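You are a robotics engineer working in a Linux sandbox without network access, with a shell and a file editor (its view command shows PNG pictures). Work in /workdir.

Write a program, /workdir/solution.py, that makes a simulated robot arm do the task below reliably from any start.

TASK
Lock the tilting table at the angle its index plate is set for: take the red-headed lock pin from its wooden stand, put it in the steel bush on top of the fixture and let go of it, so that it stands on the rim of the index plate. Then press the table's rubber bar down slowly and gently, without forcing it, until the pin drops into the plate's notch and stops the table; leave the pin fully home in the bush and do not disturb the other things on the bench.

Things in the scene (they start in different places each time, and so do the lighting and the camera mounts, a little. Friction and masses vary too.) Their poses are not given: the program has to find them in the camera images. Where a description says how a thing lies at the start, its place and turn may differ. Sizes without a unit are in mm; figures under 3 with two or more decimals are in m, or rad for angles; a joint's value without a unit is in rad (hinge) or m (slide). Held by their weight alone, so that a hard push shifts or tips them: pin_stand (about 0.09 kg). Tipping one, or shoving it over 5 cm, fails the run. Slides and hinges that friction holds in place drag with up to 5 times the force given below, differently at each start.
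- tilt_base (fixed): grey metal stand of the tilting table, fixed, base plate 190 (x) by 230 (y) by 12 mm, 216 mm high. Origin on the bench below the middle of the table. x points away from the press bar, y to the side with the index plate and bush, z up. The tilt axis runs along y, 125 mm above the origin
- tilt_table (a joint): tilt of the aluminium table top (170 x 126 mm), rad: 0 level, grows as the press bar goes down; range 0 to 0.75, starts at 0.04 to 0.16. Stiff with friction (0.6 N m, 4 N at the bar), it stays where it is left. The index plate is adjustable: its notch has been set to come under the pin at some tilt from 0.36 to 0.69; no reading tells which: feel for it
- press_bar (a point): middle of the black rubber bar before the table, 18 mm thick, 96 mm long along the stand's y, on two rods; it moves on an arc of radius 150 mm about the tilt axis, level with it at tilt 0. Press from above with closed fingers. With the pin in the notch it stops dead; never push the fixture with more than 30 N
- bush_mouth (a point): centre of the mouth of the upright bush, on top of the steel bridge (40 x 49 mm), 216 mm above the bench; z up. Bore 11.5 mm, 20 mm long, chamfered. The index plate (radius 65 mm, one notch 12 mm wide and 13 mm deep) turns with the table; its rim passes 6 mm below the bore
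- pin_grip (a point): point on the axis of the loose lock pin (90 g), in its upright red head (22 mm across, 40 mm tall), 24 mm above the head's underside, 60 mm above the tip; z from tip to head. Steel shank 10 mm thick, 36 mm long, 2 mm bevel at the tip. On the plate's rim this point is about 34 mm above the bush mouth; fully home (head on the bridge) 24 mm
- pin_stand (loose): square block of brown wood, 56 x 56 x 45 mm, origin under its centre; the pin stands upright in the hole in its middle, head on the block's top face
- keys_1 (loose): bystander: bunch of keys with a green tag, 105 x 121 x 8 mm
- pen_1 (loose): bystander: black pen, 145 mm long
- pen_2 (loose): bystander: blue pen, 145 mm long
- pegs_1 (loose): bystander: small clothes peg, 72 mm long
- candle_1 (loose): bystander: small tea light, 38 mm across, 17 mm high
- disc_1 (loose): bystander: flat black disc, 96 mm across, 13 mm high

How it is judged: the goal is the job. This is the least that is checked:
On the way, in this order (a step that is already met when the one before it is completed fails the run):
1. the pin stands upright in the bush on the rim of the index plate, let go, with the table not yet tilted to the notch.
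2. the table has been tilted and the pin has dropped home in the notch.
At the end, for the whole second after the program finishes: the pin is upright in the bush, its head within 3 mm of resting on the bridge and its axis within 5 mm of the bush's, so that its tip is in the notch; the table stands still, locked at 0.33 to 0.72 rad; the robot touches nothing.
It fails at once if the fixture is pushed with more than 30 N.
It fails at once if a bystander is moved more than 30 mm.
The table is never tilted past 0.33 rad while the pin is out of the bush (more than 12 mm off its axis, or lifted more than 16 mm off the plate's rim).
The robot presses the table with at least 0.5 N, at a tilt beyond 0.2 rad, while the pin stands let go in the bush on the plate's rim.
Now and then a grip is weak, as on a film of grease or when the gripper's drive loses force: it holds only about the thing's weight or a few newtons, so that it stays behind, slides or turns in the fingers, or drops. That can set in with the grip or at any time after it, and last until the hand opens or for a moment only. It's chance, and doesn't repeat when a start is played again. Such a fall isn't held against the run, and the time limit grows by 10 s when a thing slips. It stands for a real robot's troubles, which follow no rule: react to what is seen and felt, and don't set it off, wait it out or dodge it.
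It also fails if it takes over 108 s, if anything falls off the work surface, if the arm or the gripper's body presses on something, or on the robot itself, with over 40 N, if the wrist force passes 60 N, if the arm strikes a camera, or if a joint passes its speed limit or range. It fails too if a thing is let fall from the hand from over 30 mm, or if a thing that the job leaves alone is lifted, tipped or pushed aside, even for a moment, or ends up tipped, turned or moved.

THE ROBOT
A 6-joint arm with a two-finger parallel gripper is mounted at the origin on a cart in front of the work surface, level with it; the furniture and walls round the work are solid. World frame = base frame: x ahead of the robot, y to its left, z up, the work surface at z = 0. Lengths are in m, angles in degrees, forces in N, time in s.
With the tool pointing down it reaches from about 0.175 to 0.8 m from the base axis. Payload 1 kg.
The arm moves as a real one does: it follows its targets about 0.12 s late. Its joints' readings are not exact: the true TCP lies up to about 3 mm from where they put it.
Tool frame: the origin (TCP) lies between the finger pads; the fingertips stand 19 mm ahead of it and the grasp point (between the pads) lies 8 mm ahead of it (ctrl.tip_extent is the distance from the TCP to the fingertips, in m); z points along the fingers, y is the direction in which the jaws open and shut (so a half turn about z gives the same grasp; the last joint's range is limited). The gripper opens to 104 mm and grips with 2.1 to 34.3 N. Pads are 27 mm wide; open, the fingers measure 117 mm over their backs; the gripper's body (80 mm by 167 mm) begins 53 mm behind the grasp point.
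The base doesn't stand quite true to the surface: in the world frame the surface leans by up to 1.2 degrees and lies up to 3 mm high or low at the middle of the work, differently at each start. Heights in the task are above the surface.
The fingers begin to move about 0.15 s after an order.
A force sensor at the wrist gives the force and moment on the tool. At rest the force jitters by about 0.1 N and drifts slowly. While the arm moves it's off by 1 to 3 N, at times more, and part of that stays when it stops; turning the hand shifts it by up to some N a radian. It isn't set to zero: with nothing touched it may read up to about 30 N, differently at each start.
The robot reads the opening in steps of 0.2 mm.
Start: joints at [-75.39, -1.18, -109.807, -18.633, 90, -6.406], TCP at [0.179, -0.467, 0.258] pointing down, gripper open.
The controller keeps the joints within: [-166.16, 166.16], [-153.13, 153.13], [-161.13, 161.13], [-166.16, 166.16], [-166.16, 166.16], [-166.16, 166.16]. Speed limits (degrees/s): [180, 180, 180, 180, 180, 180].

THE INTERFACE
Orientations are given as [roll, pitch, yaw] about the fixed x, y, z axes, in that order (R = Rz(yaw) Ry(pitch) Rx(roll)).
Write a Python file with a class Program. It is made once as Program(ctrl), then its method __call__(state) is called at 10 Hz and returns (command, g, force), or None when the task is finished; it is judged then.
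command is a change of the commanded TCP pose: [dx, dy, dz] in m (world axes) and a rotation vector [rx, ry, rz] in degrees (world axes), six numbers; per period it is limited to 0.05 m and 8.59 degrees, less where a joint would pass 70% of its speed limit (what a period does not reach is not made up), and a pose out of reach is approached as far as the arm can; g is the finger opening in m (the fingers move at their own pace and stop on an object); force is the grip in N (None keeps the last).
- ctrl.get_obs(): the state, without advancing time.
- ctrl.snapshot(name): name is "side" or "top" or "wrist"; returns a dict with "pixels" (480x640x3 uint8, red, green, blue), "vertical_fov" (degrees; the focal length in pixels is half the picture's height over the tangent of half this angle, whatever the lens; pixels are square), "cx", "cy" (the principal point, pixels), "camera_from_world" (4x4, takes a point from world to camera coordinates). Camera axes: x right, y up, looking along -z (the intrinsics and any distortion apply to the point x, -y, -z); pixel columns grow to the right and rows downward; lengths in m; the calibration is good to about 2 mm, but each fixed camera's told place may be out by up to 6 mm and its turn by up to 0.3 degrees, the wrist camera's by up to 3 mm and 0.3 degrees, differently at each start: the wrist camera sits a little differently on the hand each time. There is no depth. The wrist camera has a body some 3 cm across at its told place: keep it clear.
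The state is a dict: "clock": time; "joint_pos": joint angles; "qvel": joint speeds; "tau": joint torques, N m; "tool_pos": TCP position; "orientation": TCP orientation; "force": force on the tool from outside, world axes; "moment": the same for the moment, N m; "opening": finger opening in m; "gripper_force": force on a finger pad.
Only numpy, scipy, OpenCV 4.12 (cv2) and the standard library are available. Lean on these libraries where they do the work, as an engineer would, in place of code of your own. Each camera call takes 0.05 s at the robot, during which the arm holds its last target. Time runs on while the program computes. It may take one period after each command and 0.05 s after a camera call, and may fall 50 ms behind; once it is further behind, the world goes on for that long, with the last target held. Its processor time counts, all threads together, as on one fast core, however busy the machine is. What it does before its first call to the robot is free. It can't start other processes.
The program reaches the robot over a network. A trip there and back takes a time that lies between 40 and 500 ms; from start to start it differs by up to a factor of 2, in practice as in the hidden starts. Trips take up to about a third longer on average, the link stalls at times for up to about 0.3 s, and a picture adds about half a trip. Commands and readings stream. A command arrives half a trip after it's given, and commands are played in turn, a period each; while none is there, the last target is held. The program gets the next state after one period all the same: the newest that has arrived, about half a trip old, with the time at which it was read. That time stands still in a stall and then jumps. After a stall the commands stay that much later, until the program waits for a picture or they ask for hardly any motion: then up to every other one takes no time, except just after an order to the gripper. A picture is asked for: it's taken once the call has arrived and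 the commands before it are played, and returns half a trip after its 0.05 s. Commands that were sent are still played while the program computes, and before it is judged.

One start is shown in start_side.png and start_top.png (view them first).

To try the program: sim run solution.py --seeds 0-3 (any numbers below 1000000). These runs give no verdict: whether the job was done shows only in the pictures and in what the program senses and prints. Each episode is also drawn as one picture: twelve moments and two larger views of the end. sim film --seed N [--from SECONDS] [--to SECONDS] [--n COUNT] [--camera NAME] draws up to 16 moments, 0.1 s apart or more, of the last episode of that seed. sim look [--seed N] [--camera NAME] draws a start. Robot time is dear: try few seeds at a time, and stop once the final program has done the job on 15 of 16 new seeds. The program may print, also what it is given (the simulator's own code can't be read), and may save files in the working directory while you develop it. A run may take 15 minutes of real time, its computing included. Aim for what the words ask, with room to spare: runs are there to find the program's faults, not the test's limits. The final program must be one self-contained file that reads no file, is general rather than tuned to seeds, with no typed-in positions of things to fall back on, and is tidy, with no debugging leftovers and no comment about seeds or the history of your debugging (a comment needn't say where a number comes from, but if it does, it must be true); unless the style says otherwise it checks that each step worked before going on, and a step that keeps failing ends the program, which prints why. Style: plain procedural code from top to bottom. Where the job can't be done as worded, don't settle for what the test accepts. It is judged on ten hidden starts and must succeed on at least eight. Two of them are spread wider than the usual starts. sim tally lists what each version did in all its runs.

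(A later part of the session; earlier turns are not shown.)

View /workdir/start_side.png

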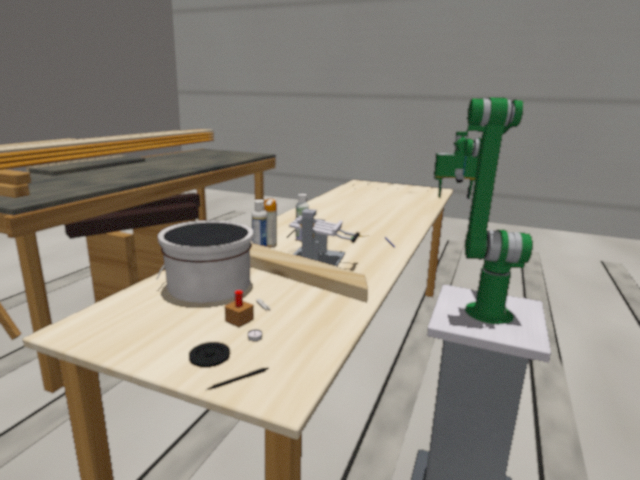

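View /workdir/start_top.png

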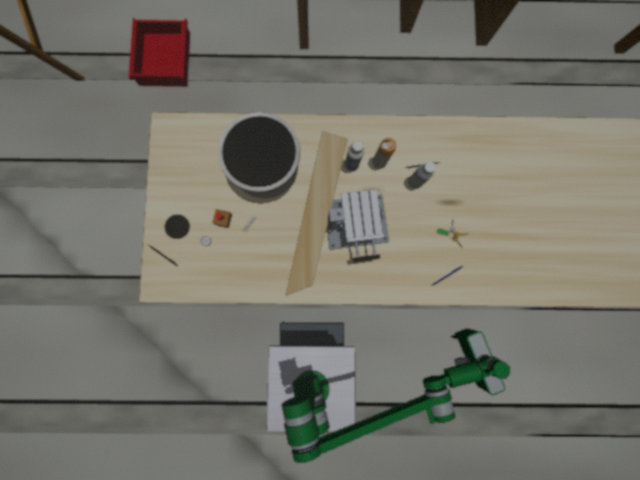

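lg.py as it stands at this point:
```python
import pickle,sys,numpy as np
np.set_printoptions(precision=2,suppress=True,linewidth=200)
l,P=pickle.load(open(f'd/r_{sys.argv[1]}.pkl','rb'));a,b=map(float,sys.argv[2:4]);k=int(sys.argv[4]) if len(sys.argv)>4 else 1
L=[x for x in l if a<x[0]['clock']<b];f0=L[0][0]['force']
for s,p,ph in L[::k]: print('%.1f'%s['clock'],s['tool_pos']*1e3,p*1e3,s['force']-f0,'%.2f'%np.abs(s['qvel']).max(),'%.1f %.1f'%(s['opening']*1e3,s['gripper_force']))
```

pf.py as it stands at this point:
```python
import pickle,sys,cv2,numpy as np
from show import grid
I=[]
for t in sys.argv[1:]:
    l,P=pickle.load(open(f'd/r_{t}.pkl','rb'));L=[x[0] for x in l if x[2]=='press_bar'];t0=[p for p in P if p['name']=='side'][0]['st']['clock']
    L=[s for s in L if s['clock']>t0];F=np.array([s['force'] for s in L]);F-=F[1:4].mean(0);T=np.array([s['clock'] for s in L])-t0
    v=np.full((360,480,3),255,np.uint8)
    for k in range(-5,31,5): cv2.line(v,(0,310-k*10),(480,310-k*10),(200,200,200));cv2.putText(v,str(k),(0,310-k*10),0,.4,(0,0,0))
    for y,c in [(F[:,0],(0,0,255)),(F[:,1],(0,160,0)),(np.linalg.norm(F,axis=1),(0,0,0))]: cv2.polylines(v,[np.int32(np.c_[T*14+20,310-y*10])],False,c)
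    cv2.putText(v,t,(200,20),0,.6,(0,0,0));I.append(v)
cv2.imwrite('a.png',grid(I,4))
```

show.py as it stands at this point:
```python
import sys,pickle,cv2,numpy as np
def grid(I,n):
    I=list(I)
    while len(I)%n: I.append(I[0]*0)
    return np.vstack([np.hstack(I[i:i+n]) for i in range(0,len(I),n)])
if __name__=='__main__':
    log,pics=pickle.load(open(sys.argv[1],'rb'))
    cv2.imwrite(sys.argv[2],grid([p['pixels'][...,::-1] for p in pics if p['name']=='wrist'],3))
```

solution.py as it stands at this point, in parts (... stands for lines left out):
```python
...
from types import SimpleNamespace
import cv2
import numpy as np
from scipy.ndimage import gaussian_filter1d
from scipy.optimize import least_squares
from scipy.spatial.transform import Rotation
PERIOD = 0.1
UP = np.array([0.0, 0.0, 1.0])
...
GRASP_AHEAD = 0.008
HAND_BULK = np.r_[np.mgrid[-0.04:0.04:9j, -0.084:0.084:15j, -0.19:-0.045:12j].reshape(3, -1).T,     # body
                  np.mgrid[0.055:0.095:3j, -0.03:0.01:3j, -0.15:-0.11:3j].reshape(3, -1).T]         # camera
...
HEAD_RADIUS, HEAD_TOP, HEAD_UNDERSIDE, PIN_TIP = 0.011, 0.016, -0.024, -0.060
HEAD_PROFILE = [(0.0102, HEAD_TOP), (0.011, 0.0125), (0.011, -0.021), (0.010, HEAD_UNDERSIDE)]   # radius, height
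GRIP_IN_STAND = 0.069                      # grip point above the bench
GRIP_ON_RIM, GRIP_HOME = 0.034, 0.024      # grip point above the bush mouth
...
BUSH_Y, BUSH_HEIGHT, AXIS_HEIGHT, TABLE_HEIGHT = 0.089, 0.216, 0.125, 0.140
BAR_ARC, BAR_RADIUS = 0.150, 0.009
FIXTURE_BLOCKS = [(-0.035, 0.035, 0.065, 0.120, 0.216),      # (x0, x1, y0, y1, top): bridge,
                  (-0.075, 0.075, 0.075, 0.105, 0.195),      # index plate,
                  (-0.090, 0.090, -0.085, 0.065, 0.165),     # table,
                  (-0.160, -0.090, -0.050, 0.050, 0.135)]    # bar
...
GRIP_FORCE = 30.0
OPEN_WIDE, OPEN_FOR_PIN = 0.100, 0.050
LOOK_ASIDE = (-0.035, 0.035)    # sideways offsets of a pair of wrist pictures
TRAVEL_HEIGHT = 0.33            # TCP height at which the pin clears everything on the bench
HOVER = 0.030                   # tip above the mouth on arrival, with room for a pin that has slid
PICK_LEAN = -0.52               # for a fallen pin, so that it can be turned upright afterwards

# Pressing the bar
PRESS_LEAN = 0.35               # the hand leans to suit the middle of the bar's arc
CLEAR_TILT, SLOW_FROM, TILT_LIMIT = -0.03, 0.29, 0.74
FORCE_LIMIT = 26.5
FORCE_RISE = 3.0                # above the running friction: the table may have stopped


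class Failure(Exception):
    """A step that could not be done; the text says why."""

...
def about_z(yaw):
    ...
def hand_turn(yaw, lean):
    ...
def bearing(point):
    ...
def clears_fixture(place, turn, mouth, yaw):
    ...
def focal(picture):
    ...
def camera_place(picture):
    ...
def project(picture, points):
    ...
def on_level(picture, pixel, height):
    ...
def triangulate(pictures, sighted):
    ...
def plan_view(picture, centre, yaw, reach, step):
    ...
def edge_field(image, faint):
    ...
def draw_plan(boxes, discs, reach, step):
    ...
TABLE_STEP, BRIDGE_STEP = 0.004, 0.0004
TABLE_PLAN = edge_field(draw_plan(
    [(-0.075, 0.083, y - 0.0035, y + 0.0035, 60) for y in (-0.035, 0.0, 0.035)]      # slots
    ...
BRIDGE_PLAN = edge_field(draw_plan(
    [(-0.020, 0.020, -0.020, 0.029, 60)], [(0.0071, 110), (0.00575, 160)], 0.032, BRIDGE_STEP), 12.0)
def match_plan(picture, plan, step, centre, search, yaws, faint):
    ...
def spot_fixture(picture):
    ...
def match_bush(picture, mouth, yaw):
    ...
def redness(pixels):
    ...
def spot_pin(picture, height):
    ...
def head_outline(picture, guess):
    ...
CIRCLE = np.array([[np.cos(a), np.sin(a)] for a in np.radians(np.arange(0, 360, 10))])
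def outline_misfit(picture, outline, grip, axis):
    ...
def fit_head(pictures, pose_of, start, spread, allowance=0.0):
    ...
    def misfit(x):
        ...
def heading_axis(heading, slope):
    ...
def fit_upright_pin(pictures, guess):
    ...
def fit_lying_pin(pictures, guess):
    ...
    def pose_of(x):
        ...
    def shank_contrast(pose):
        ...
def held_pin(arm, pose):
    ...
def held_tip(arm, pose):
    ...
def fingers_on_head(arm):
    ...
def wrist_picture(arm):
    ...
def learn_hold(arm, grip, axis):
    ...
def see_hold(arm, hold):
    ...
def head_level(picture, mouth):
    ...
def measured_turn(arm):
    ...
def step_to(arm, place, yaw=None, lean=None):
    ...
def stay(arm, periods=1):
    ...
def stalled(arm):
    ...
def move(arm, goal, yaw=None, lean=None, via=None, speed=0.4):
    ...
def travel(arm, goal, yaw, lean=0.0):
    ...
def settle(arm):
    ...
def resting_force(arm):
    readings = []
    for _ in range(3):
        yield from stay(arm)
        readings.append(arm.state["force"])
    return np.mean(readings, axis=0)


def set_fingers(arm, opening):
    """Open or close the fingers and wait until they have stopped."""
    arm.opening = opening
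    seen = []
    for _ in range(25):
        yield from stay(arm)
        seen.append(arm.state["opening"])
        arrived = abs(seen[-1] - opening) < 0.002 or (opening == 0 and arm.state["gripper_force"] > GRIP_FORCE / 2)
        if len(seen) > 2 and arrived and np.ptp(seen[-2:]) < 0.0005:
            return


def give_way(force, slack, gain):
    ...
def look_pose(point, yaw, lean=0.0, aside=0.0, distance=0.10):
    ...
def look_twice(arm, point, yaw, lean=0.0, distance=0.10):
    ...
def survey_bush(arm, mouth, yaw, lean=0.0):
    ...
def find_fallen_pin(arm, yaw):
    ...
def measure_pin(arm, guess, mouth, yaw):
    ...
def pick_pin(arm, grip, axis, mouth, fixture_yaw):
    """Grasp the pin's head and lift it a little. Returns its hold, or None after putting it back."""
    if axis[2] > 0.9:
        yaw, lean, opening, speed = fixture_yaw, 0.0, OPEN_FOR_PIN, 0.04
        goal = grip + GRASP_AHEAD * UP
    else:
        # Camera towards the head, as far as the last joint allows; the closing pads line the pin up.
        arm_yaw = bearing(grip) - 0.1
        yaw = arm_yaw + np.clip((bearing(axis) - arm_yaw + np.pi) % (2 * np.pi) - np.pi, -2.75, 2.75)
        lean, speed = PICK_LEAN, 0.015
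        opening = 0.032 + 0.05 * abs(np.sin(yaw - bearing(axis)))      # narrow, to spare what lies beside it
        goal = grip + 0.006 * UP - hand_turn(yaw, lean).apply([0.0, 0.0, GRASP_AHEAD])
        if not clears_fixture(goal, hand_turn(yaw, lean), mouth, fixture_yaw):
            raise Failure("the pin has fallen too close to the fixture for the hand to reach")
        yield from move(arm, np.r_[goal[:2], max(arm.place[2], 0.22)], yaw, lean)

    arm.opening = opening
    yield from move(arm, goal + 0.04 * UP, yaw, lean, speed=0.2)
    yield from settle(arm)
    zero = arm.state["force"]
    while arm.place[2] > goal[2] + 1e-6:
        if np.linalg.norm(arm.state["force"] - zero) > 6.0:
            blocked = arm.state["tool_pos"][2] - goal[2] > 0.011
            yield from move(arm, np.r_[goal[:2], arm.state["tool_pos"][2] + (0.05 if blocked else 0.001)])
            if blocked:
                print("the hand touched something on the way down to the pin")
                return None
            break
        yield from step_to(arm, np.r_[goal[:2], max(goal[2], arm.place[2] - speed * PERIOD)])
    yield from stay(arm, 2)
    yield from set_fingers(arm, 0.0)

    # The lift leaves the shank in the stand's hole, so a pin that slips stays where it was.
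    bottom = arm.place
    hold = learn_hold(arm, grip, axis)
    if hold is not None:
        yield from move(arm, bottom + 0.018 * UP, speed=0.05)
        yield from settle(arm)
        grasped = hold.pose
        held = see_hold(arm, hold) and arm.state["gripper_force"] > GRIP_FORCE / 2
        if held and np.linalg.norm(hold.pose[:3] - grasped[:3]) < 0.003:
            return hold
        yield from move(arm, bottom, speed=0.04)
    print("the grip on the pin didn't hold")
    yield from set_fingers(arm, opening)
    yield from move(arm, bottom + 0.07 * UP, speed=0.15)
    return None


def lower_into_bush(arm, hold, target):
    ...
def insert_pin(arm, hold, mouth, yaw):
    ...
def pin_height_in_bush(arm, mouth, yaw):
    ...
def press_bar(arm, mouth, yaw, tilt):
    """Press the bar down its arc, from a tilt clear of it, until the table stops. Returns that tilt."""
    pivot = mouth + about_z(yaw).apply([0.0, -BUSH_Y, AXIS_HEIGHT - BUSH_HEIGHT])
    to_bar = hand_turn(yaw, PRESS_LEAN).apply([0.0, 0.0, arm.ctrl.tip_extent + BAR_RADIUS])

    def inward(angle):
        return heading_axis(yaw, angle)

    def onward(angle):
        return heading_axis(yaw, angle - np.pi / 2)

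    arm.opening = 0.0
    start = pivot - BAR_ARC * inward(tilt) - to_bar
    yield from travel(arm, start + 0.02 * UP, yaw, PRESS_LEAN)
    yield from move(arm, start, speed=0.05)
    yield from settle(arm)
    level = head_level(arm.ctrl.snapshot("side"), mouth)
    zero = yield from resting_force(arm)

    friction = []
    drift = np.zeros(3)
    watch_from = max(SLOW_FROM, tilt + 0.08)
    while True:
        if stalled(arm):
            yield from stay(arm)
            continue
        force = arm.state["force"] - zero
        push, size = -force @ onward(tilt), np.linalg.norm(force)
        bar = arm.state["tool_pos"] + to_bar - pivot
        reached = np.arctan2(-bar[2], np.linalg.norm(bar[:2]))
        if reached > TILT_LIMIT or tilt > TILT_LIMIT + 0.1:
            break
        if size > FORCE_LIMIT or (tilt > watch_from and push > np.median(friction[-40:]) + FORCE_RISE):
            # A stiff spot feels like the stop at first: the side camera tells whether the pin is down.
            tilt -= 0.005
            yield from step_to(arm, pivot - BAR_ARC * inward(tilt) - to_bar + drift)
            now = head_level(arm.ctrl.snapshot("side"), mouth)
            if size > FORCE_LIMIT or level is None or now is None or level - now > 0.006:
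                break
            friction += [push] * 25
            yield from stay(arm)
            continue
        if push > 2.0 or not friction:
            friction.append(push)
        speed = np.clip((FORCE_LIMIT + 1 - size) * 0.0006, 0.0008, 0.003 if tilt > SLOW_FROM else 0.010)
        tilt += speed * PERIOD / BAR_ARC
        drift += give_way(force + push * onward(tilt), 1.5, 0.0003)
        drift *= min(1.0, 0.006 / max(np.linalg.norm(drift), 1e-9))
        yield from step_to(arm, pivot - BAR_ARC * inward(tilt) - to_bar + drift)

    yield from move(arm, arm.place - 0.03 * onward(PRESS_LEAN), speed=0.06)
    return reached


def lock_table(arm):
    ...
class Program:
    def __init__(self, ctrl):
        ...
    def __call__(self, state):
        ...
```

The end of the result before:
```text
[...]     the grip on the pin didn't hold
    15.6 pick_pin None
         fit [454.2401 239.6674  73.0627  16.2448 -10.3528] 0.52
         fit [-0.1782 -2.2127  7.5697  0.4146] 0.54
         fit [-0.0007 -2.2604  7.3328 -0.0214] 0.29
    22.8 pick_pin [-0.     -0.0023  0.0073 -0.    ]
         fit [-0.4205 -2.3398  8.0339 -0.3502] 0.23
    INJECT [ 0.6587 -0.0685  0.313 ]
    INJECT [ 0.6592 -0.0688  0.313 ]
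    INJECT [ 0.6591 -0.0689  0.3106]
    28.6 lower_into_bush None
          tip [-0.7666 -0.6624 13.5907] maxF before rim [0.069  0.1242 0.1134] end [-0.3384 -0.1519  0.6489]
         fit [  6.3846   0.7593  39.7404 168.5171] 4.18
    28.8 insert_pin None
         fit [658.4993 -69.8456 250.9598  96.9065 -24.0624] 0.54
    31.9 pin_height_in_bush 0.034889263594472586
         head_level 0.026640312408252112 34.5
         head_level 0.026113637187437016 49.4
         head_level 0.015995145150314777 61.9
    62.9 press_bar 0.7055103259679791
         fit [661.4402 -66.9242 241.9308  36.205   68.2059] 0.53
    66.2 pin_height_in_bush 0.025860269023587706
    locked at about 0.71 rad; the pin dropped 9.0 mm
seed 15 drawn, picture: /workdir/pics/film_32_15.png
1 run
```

```bash
cd /workdir; python3 lg.py 3706 27 29.8; python3 pf.py 3706; python3 - <<'E'
import pickle,numpy as np
l,P=pickle.load(open('d/r_3706.pkl','rb'));F=np.array([x[0]['force'] for x in l]);n=np.linalg.norm(F-F[0],axis=1);i=n.argmax();print(n[i],l[i][0]['clock'],l[i][2])
E
```

```text
27.1 [658.63 -68.44 312.98] [658.55 -67.98 313.4 ] [0. 0. 0.] 0.16 21.3 30.0
27.1 [658.63 -68.44 312.97] [658.55 -67.98 313.4 ] [-0.07 -0.06  0.09] 0.07 21.3 30.0
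27.2 [658.63 -68.45 312.97] [658.58 -67.97 311.4 ] [-0.19 -0.14  0.17] 0.06 21.3 30.0
27.4 [658.65 -68.45 312.96] [658.6  -67.96 309.4 ] [-0.13 -0.02  0.18] 0.57 21.3 30.0
27.4 [659.25 -68.76 313.01] [658.63 -67.96 307.4 ] [-0.75  0.37  0.81] 2.86 21.3 30.0
27.6 [659.09 -68.9  310.57] [658.58 -67.91 305.4 ] [-0.4   0.57 -0.41] 3.34 21.3 30.0
27.7 [658.98 -68.96 308.15] [658.55 -67.85 303.4 ] [-0.64 -0.05  0.74] 3.57 23.9 0.0
27.8 [658.91 -69.01 306.24] [658.54 -67.78 301.4 ] [-0.27  0.37  0.95] 3.07 25.7 0.0
27.9 [658.73 -69.01 304.05] [658.53 -67.7  299.4 ] [-0.41 -0.06  0.46] 3.00 25.9 0.0
28.0 [658.61 -69.02 301.61] [658.54 -67.63 297.41] [-0.54 -0.58  0.64] 2.96 21.3 0.0
28.1 [658.55 -69.02 299.45] [658.57 -67.55 295.7 ] [-0.68  0.12  0.81] 3.07 3.6 0.0
28.2 [658.51 -69.03 297.4 ] [658.57 -67.55 297.82] [-0.6  -0.03  0.28] 2.81 0.5 0.0
28.3 [658.4  -69.01 295.91] [658.57 -67.55 299.95] [-0.39  0.19  0.37] 0.14 0.5 0.0
28.4 [658.2  -68.98 295.8 ] [658.57 -67.55 299.95] [ 0.08 -0.22  0.47] 3.10 0.5 0.0
28.4 [658.12 -68.95 296.71] [658.57 -67.55 299.95] [-0.07 -0.92  0.64] 2.20 0.5 0.0
28.6 [658.35 -68.85 297.7 ] [658.57 -67.55 299.95] [-0.34 -0.15  0.65] 0.70 0.5 0.0
28.9 [658.6  -68.61 298.44] [658.57 -67.55 304.65] [-0.55  0.05  0.84] 0.10 0.5 0.0
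29.0 [658.47 -68.58 298.98] [658.57 -67.55 314.98] [-0.45 -0.16 -0.41] 3.28 0.5 0.0
29.1 [658.4  -68.57 302.97] [658.57 -67.55 325.3 ] [-1.06 -0.31  0.45] 10.11 0.5 0.0
29.2 [658.63 -68.62 312.92] [658.57 -67.55 330.  ] [-0.41 -0.81  1.46] 14.49 0.5 0.0
29.3 [658.86 -68.66 323.14] [655.13 -70.15 331.05] [-0.85 -0.1   0.96] 11.12 0.5 0.0
29.4 [658.41 -68.57 328.52] [646.93 -76.35 333.54] [-0.4  -0.37  0.43] 5.15 0.5 0.0
29.5 [655.36 -70.5  331.81] [637.14 -83.76 336.53] [ 0.67 -0.61  1.13] 8.74 0.5 0.0
29.6 [648.93 -75.45 333.93] [628.93 -89.96 339.02] [-1.5   1.35  0.58] 14.01 0.5 0.0
29.7 [639.77 -82.62 336.2 ] [625.49 -92.56 340.07] [-0.4  -1.7   0.61] 14.25 0.5 0.0
29.8 [630.99 -89.98 338.7 ] [625.49 -92.56 340.07] [-0.95 -0.42  0.29] 9.34 0.5 0.0
27.68904005121992 14.4333 pick_pin
```

```bash
cd /workdir; python3 lg.py 3706 12 15.5
```

```text
12.1 [454.62 237.79  80.52] [454.42 239.31  80.92] [0. 0. 0.] 0.12 21.3 29.9
12.4 [454.64 237.78  80.5 ] [454.42 239.31  82.26] [ 0.1  -0.74  0.54] 0.10 21.3 29.9
12.5 [454.64 237.76  80.5 ] [454.42 239.31  85.59] [ 0.01 -0.46  0.42] 0.37 21.3 29.9
12.6 [454.11 237.61  80.47] [454.42 239.31  89.92] [-0.52 -0.37 -0.39] 5.72 23.5 0.0
12.7 [453.09 237.89  82.8 ] [454.42 239.31  94.26] [ 0.71 -0.17 -0.7 ] 6.53 25.7 0.0
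12.8 [453.25 238.36  87.33] [454.42 239.31  97.59] [ 0.27  0.43 -0.56] 7.31 25.9 0.0
12.9 [453.94 237.88  91.82] [454.42 239.31  98.92] [ 0.38 -0.81 -0.6 ] 6.76 22.8 0.0
13.0 [453.74 238.54  95.54] [454.42 239.31  98.92] [ 0.11  0.01 -0.46] 4.22 21.2 30.0
13.1 [454.11 238.17  97.53] [454.42 239.31  98.92] [-0.12 -0.58 -0.57] 1.57 21.2 30.0
13.2 [454.17 238.15  98.04] [454.42 239.31  98.92] [ 0.08 -0.09 -0.27] 0.60 21.2 30.0
13.3 [454.17 238.25  98.19] [454.42 239.31  98.92] [ 0.34 -0.74 -0.59] 0.29 21.2 30.0
13.6 [454.32 238.32  98.41] [454.42 239.31  97.92] [ 0.11 -0.34 -0.55] 0.11 21.2 30.0
13.7 [454.32 238.31  98.41] [454.42 239.31  95.35] [-0.06 -0.17 -1.  ] 0.08 21.2 30.0
13.8 [454.76 238.41  98.67] [454.42 239.31  91.84] [ 0.32 -0.7  -0.37] 2.92 21.2 30.0
13.9 [455.57 238.3   97.05] [454.42 239.31  88.01] [-0.68 -0.01  0.35] 5.32 21.2 30.0
14.0 [455.44 238.46  93.46] [454.42 239.31  84.49] [-0.56  0.11 -0.64] 6.46 21.2 30.0
14.1 [457.   238.43  92.06] [454.42 239.31  81.92] [-6.66 -3.97 14.66] 9.60 21.2 30.1
14.2 [459.96 238.26  92.33] [454.42 239.31  80.92] [-8.87 -5.33 23.96] 6.80 21.2 30.2
14.3 [461.66 238.1   92.51] [454.42 239.31  80.92] [-8.01 -4.75 23.18] 5.21 21.2 30.2
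14.4 [462.96 238.11  92.57] [454.42 239.31  80.92] [-8.42 -5.11 25.46] 1.57 21.2 30.3
14.5 [459.28 238.47  87.21] [454.42 239.31  80.92] [-2.95 -1.32 -2.76] 13.63 25.9 0.0
14.6 [455.17 238.85  81.9 ] [454.42 239.31  80.92] [ 0.09  0.14 -0.48] 4.28 44.6 0.0
14.7 [454.81 238.68  80.97] [454.42 239.31  80.92] [ 0.07 -0.94 -0.05] 2.05 49.4 0.0
14.8 [454.48 239.    80.69] [454.42 239.31  80.92] [ 0.29 -0.23  0.42] 0.38 49.9 0.0
14.9 [454.46 238.65  80.54] [454.42 239.31  83.93] [ 0.11 -0.47  0.4 ] 1.04 50.0 0.0
15.0 [454.46 238.41  80.46] [454.42 239.31  91.86] [ 0.26 -0.1   0.87] 1.86 50.0 0.0
15.1 [453.4  237.97  81.53] [454.42 239.31 103.07] [ 1.21  0.1  -0.07] 8.47 50.0 0.0
15.2 [452.84 237.75  87.79] [454.42 239.31 115.92] [ 0.05 -0.5  -0.54] 15.01 50.0 0.0
15.3 [453.54 238.05  99.85] [454.42 239.31 128.77] [ 0.84 -0.5   0.67] 20.04 50.0 0.0
15.4 [453.78 238.15 112.33] [454.42 239.31 139.98] [ 0.17 -0.99  2.55] 21.92 50.0 0.0
```

```bash
cd /workdir; python3 - <<'E'
s=open('solution.py').read()
def sub(a,b):
    global s
    assert a in s,a
    s=s.replace(a,b)
def rep(a,b,new):
    global s
    i=s.index(a);j=s.index(b,i);s=s[:i]+new+s[j:]
sub("def set_fingers",'''def descend(arm, height, speed):
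    """Lower the resting hand to a height, easing off on a touch. Returns how far short it stopped."""
    zero = arm.state["force"]
    while arm.place[2] > height:
        if np.linalg.norm(arm.state["force"] - zero) > 5.0:
            touched = arm.state["tool_pos"][2]
            yield from move(arm, np.r_[arm.place[:2], touched + 0.001])
            return touched - height
        yield from step_to(arm, np.r_[arm.place[:2], max(height, arm.place[2] - speed * PERIOD)])
    return 0.0


def set_fingers''')
rep('    zero = arm.state["force"]\n    while arm.place[2] > goal[2]','    yield from stay(arm, 2)\n    yield from set_fingers(arm, 0.0)','''    if (yield from descend(arm, goal[2], speed)) > 0.011:
        print("the hand touched something on the way down to the pin")
        yield from move(arm, goal + 0.07 * UP, speed=0.15)
        return None
''')
sub("    yield from move(arm, goal + 0.04 * UP, yaw, lean, speed=0.2)\n    yield from settle(arm)\n","    yield from move(arm, goal + 0.04 * UP, yaw, lean, speed=0.2)\n    yield from settle(arm)\n")
rep("        held = see_hold(arm, hold) and","    print(\"the grip on",'''        held = see_hold(arm, hold)
        slid = np.linalg.norm(hold.pose[:3] - grasped[:3])
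        if held and slid < 0.003 and arm.state["gripper_force"] > GRIP_FORCE / 2:
            return hold
        if held:
            yield from descend(arm, bottom[2] + slid, 0.01)
            yield from stay(arm, 2)
''')
open('solution.py','w').write(s)
E
cat solution.py dbg.py inj2.py > t.py; sim run t.py --seeds 16 | grep -v '^ *match'; sed -n '/^def pick_pin/,/^def lower/p' solution.py
```

```text
seed 16: ran (71.1 s, 0.32 s of it while the program computed)
  peaks (forces smoothed over 0.04 s; joint_speed as a share of its limit): {'wrist_N': 11.74, 'joint_speed': 0.5}
  printed:
    tag 9241
    5.4 survey_bush (array([ 0.6328, -0.1028,  0.2218]), np.float64(-0.10471975511965978))
         fit [494.6353 275.3818  72.2231 -11.549   -5.7412] 0.61
         fit [-0.3466 -0.0766  7.7994 -0.5512] 0.67
    INJECT lift
    INJECT lift
    INJECT lift
         fit [ 0.518  -0.1111 18.6027 -0.2717] 0.27
    the grip on the pin didn't hold
    16.5 pick_pin None
         fit [495.4214 276.8096  72.2544 -12.8906  -5.6335] 0.61
         fit [-0.5158 -0.0667  7.9121  1.0505] 0.68
         fit [-0.6182  0.0312  8.1815 -1.9553] 0.21
    23.9 pick_pin [-0.0006  0.      0.0082 -0.002 ]
         fit [-0.8456 -0.0823  8.4501 -4.2975] 0.29
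    INJECT [ 0.6338 -0.1014  0.3199]
    INJECT [ 0.6344 -0.1016  0.3199]
    INJECT [ 0.6342 -0.1018  0.3175]
    29.2 lower_into_bush None
          tip [-0.3764  0.7621 14.8443] maxF before rim [0.3033 0.1986 0.1493] end [0.4192 0.2942 1.7011]
         fit [-1.7748 -3.934  51.8004 -3.0108] 3.72
    29.4 insert_pin None
         fit [631.3416 -99.3522 256.9112 -79.9285 -26.6356] 0.66
    32.7 pin_height_in_bush 0.03511745048289064
         head_level 0.03538968037499315 35.3
         head_level 0.036062510381018056 51.9
    65.2 press_bar 0.7414108400246335
         fit [ 635.4432 -102.8409  247.2255   -3.6119   82.1847] 0.53
    69.5 pin_height_in_bush 0.02543178772441254
    locked at about 0.74 rad; the pin dropped 9.7 mm
seed 16 drawn, picture: /workdir/pics/film_33_16.png
1 run
def pick_pin(arm, grip, axis, mouth, fixture_yaw):
    """Grasp the pin's head and lift it a little. Returns its hold, or None after putting it back."""
    if axis[2] > 0.9:
        yaw, lean, opening, speed = fixture_yaw, 0.0, OPEN_FOR_PIN, 0.04
        goal = grip + GRASP_AHEAD * UP
    else:
        # Camera towards the head, as far as the last joint allows; the closing pads line the pin up.
        arm_yaw = bearing(grip) - 0.1
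        yaw = arm_yaw + np.clip((bearing(axis) - arm_yaw + np.pi) % (2 * np.pi) - np.pi, -2.75, 2.75)
        lean, speed = PICK_LEAN, 0.015
        opening = 0.032 + 0.05 * abs(np.sin(yaw - bearing(axis)))      # narrow, to spare what lies beside it
        goal = grip + 0.006 * UP - hand_turn(yaw, lean).apply([0.0, 0.0, GRASP_AHEAD])
        if not clears_fixture(goal, hand_turn(yaw, lean), mouth, fixture_yaw):
            raise Failure("the pin has fallen too close to the fixture for the hand to reach")
        yield from move(arm, np.r_[goal[:2], max(arm.place[2], 0.22)], yaw, lean)

    arm.opening = opening
    yield from move(arm, goal + 0.04 * UP, yaw, lean, speed=0.2)
    yield from settle(arm)
    if (yield from descend(arm, goal[2], speed)) > 0.011:
        print("the hand touched something on the way down to the pin")
        yield from move(arm, goal + 0.07 * UP, speed=0.15)
        return None
    yield from stay(arm, 2)
    yield from set_fingers(arm, 0.0)

    # The lift leaves the shank in the stand's hole, so a pin that slips stays where it was.
    bottom = arm.place
    hold = learn_hold(arm, grip, axis)
    if hold is not None:
        yield from move(arm, bottom + 0.018 * UP, speed=0.05)
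        yield from settle(arm)
        grasped = hold.pose
        held = see_hold(arm, hold)
        slid = np.linalg.norm(hold.pose[:3] - grasped[:3])
        if held and slid < 0.003 and arm.state["gripper_force"] > GRIP_FORCE / 2:
            return hold
        if held:
            yield from descend(arm, bottom[2] + slid, 0.01)
            yield from stay(arm, 2)
    print("the grip on the pin didn't hold")
    yield from set_fingers(arm, opening)
    yield from move(arm, bottom + 0.07 * UP, speed=0.15)
    return None


def lower_into_bush(arm, hold, target):
```

```bash
cd /workdir; python3 - <<'E'
s=open('solution.py').read()
def sub(a,b):
    global s
    assert a in s,a
    s=s.replace(a,b)
def rep(a,b,new):
    global s
    i=s.index(a);j=s.index(b,i);s=s[:i]+new+s[j:]
sub("-0.03, 0.29, 0.74\n","-0.03, 0.29, 0.76\nWATCH_FROM = 0.695              # from here on the pin's play could let the table overrun its locking range\n")
sub("    watch_from = max(SLOW_FROM, tilt + 0.08)\n","    feel_from, next_look = max(SLOW_FROM, tilt + 0.08), WATCH_FROM\n")
rep("        if size > FORCE_LIMIT or (tilt > watch_from","        if push > 2.0 or not","""        resisted = size > FORCE_LIMIT or (tilt > feel_from and push > np.median(friction[-40:]) + FORCE_RISE)
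        if resisted:
            friction += [push] * 25
            tilt -= 0.005
            yield from step_to(arm, pivot - BAR_ARC * inward(tilt) - to_bar + drift)
        if resisted or tilt > next_look:
            # A stiff spot feels like the stop at first: the side camera tells whether the pin is down.
            now = head_level(arm.ctrl.snapshot("side"), mouth)
            dropped = resisted if level is None or now is None else level - now > 0.006
            if dropped or size > FORCE_LIMIT:
                break
            next_look = max(next_look, tilt + 0.007)
            yield from stay(arm)
            continue
""")
sub("from a tilt clear of it, until the table stops. Returns that tilt.","from a tilt clear of it, until the pin locks the table. Returns the tilt.")
open('solution.py','w').write(s)
E
cat solution.py dbg.py > t.py; sim run t.py --seeds 16 | grep -v '^ *match'; sim run t.py --seeds 15 | tail -12
```

```text
seed 16: ran (66.02 s, 0.35 s of it while the program computed)
  peaks (forces smoothed over 0.04 s; joint_speed as a share of its limit): {'wrist_N': 11.28, 'joint_speed': 0.5}
  printed:
    tag 9241
    5.5 survey_bush (array([ 0.6328, -0.1028,  0.222 ]), np.float64(-0.10471975511965978))
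         fit [494.6259 275.3968  72.1965 -11.6266  -5.7443] 0.62
         fit [-0.2103 -0.076   7.7887 -1.4109] 0.74
         fit [-0.6006  0.0782  8.3588  0.9814] 0.27
    14.1 pick_pin [-0.0006  0.0001  0.0084  0.001 ]
         fit [-0.6671 -0.0567  8.3742  0.5532] 0.22
    26.1 lower_into_bush None
          tip [ -0.0326   0.1792 -26.5811] maxF before rim [1.0058 1.2114 0.9033] end [-0.3888  1.4797  4.895 ]
         fit [-0.7013  0.0439  8.7314 -6.9831] 0.36
    26.9 insert_pin None
         fit [ 632.3274 -103.0737  256.522   -12.9299   -6.0181] 0.47
    30.6 pin_height_in_bush 0.034526048058081044
         head_level 0.03563283211585153 33.3
         head_level 0.035203224836955496 49.8
         head_level 0.02628949247336261 59.4
    60.4 press_bar 0.6840383043039087
         fit [ 633.1721 -102.5797  246.4039  -12.6528    0.0103] 0.54
    64.5 pin_height_in_bush 0.024407957871570907
    locked at about 0.68 rad; the pin dropped 10.1 mm
seed 16 drawn, picture: /workdir/pics/film_34_16.png
1 run
    25.9 insert_pin None
         fit [658.99   -66.625  250.9791  13.0348   0.778 ] 0.41
    29.1 pin_height_in_bush 0.0350515873296644
         head_level 0.027463094353344198 31.7
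         head_level 0.028217112856330995 46.6
         head_level 0.01656156859174856 57.8
    58.8 press_bar 0.6838005587387026
         fit [660.7316 -66.7403 241.3874  29.3181  42.4346] 0.45
    62.0 pin_height_in_bush 0.02545981444440154
    locked at about 0.68 rad; the pin dropped 9.6 mm
seed 15 drawn, picture: /workdir/pics/film_35_15.png
1 run
```

```bash
cd /workdir; sim run solution.py --seeds 100-107 | tee f1.txt | grep -v -e drawn -e printed
```

```text
seed 100: ran (60.47 s, 0.33 s of it while the program computed)
  peaks (forces smoothed over 0.04 s; joint_speed as a share of its limit): {'wrist_N': 10.43, 'joint_speed': 0.49}
    locked at about 0.54 rad; the pin dropped 9.2 mm
seed 101: ran (64.07 s, 0.36 s of it while the program computed)
  peaks (forces smoothed over 0.04 s; joint_speed as a share of its limit): {'wrist_N': 11.42, 'joint_speed': 0.43}
    the grip on the pin didn't hold
    locked at about 0.48 rad; the pin dropped 8.6 mm
seed 102: ran (59.56 s, 0.36 s of it while the program computed)
  peaks (forces smoothed over 0.04 s; joint_speed as a share of its limit): {'wrist_N': 10.83, 'joint_speed': 0.52}
    locked at about 0.58 rad; the pin dropped 9.0 mm
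seed 103: ran (65.33 s, 0.37 s of it while the program computed)
  peaks (forces smoothed over 0.04 s; joint_speed as a share of its limit): {'wrist_N': 10.16, 'joint_speed': 0.41}
    locked at about 0.69 rad; the pin dropped 9.3 mm
seed 104: ran (53.77 s, 0.34 s of it while the program computed)
  peaks (forces smoothed over 0.04 s; joint_speed as a share of its limit): {'wrist_N': 10.85, 'joint_speed': 0.48}
    locked at about 0.50 rad; the pin dropped 9.1 mm
seed 105: ran (67.46 s, 0.34 s of it while the program computed)
  peaks (forces smoothed over 0.04 s; joint_speed as a share of its limit): {'wrist_N': 11.23, 'joint_speed': 0.49}
    locked at about 0.66 rad; the pin dropped 9.1 mm
seed 106: ran (68.11 s, 0.35 s of it while the program computed)
  peaks (forces smoothed over 0.04 s; joint_speed as a share of its limit): {'wrist_N': 9.79, 'joint_speed': 0.47}
    locked at about 0.67 rad; the pin dropped 9.8 mm
seed 107: ran (64.95 s, 0.35 s of it while the program computed)
  peaks (forces smoothed over 0.04 s; joint_speed as a share of its limit): {'wrist_N': 10.44, 'joint_speed': 0.46}
    locked at about 0.68 rad; the pin dropped 9.2 mm
8 run
```

```bash
cd /workdir; sim run solution.py --seeds 108-115 | tee f2.txt | grep -v -e drawn -e printed; sim tally | tail -4; grep -h drawn f1.txt f2.txt | head -2; python3 - <<'E'
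import re,cv2
from show import grid
F=re.findall(r'picture: (\S+)',open('f1.txt').read()+open('f2.txt').read())
cv2.imwrite('m.png',grid([cv2.resize(cv2.imread(f)[675:,:600],(480,360)) for f in F],4))
cv2.imwrite('m2.png',grid([cv2.imread(f)[675+80:675+320,600+100:600+560] for f in F],4))
E
```

View /workdir/m.png

```text
seed 108: ran (65.24 s, 0.37 s of it while the program computed)
  peaks (forces smoothed over 0.04 s; joint_speed as a share of its limit): {'wrist_N': 10.0, 'joint_speed': 0.5}
    locked at about 0.69 rad; the pin dropped 9.7 mm
seed 109: ran (63.89 s, 0.35 s of it while the program computed)
  peaks (forces smoothed over 0.04 s; joint_speed as a share of its limit): {'wrist_N': 10.9, 'joint_speed': 0.51}
    locked at about 0.67 rad; the pin dropped 8.7 mm
seed 110: ran (57.69 s, 0.35 s of it while the program computed)
  peaks (forces smoothed over 0.04 s; joint_speed as a share of its limit): {'wrist_N': 10.48, 'joint_speed': 0.45}
    locked at about 0.50 rad; the pin dropped 8.9 mm
seed 111: stopped at 108.01 s: out of time (108.01 s, 0.34 s of it while the program computed)
  peaks (forces smoothed over 0.04 s; joint_speed as a share of its limit): {'wrist_N': 11.08, 'joint_speed': 0.43}
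    the grip on the pin didn't hold
    the grip on the pin didn't hold
    the grip on the pin didn't hold
    the grip on the pin didn't hold
seed 112: ran (63.25 s, 0.34 s of it while the program computed)
  peaks (forces smoothed over 0.04 s; joint_speed as a share of its limit): {'wrist_N': 10.54, 'joint_speed': 0.55}
    locked at about 0.60 rad; the pin dropped 9.2 mm
seed 113: ran (51.05 s, 0.35 s of it while the program computed)
  peaks (forces smoothed over 0.04 s; joint_speed as a share of its limit): {'wrist_N': 12.32, 'joint_speed': 0.39}
    locked at about 0.42 rad; the pin dropped 8.9 mm
seed 114: ran (56.3 s, 0.35 s of it while the program computed)
  peaks (forces smoothed over 0.04 s; joint_speed as a share of its limit): {'wrist_N': 10.72, 'joint_speed': 0.45}
    locked at about 0.53 rad; the pin dropped 9.4 mm
seed 115: ran (65.92 s, 0.33 s of it while the program computed)
  peaks (forces smoothed over 0.04 s; joint_speed as a share of its limit): {'wrist_N': 10.81, 'joint_speed': 0.45}
    locked at about 0.67 rad; the pin dropped 9.1 mm
8 run
version 16, t.py: 1 runs, on seeds 15; peak wrist force 27 N, highest fall 16 mm, largest shift of a thing to be left alone 1 mm
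version 17, t.py: 1 runs, on seeds 16; peak wrist force 12 N, highest fall 18 mm, largest shift of a thing to be left alone 1 mm
version 18, t.py: 2 runs, on seeds 15-16; peak wrist force 11 N, highest fall 3 mm, largest shift of a thing to be left alone 1 mm
version 19, solution.py as it stands: 16 runs, on seeds 100-115; peak wrist force 12 N, highest fall 5 mm, largest shift of a thing to be left alone 2 mm
seed 100 drawn, picture: /workdir/pics/film_43_100.png
seed 101 drawn, picture: /workdir/pics/film_43_101.png
```

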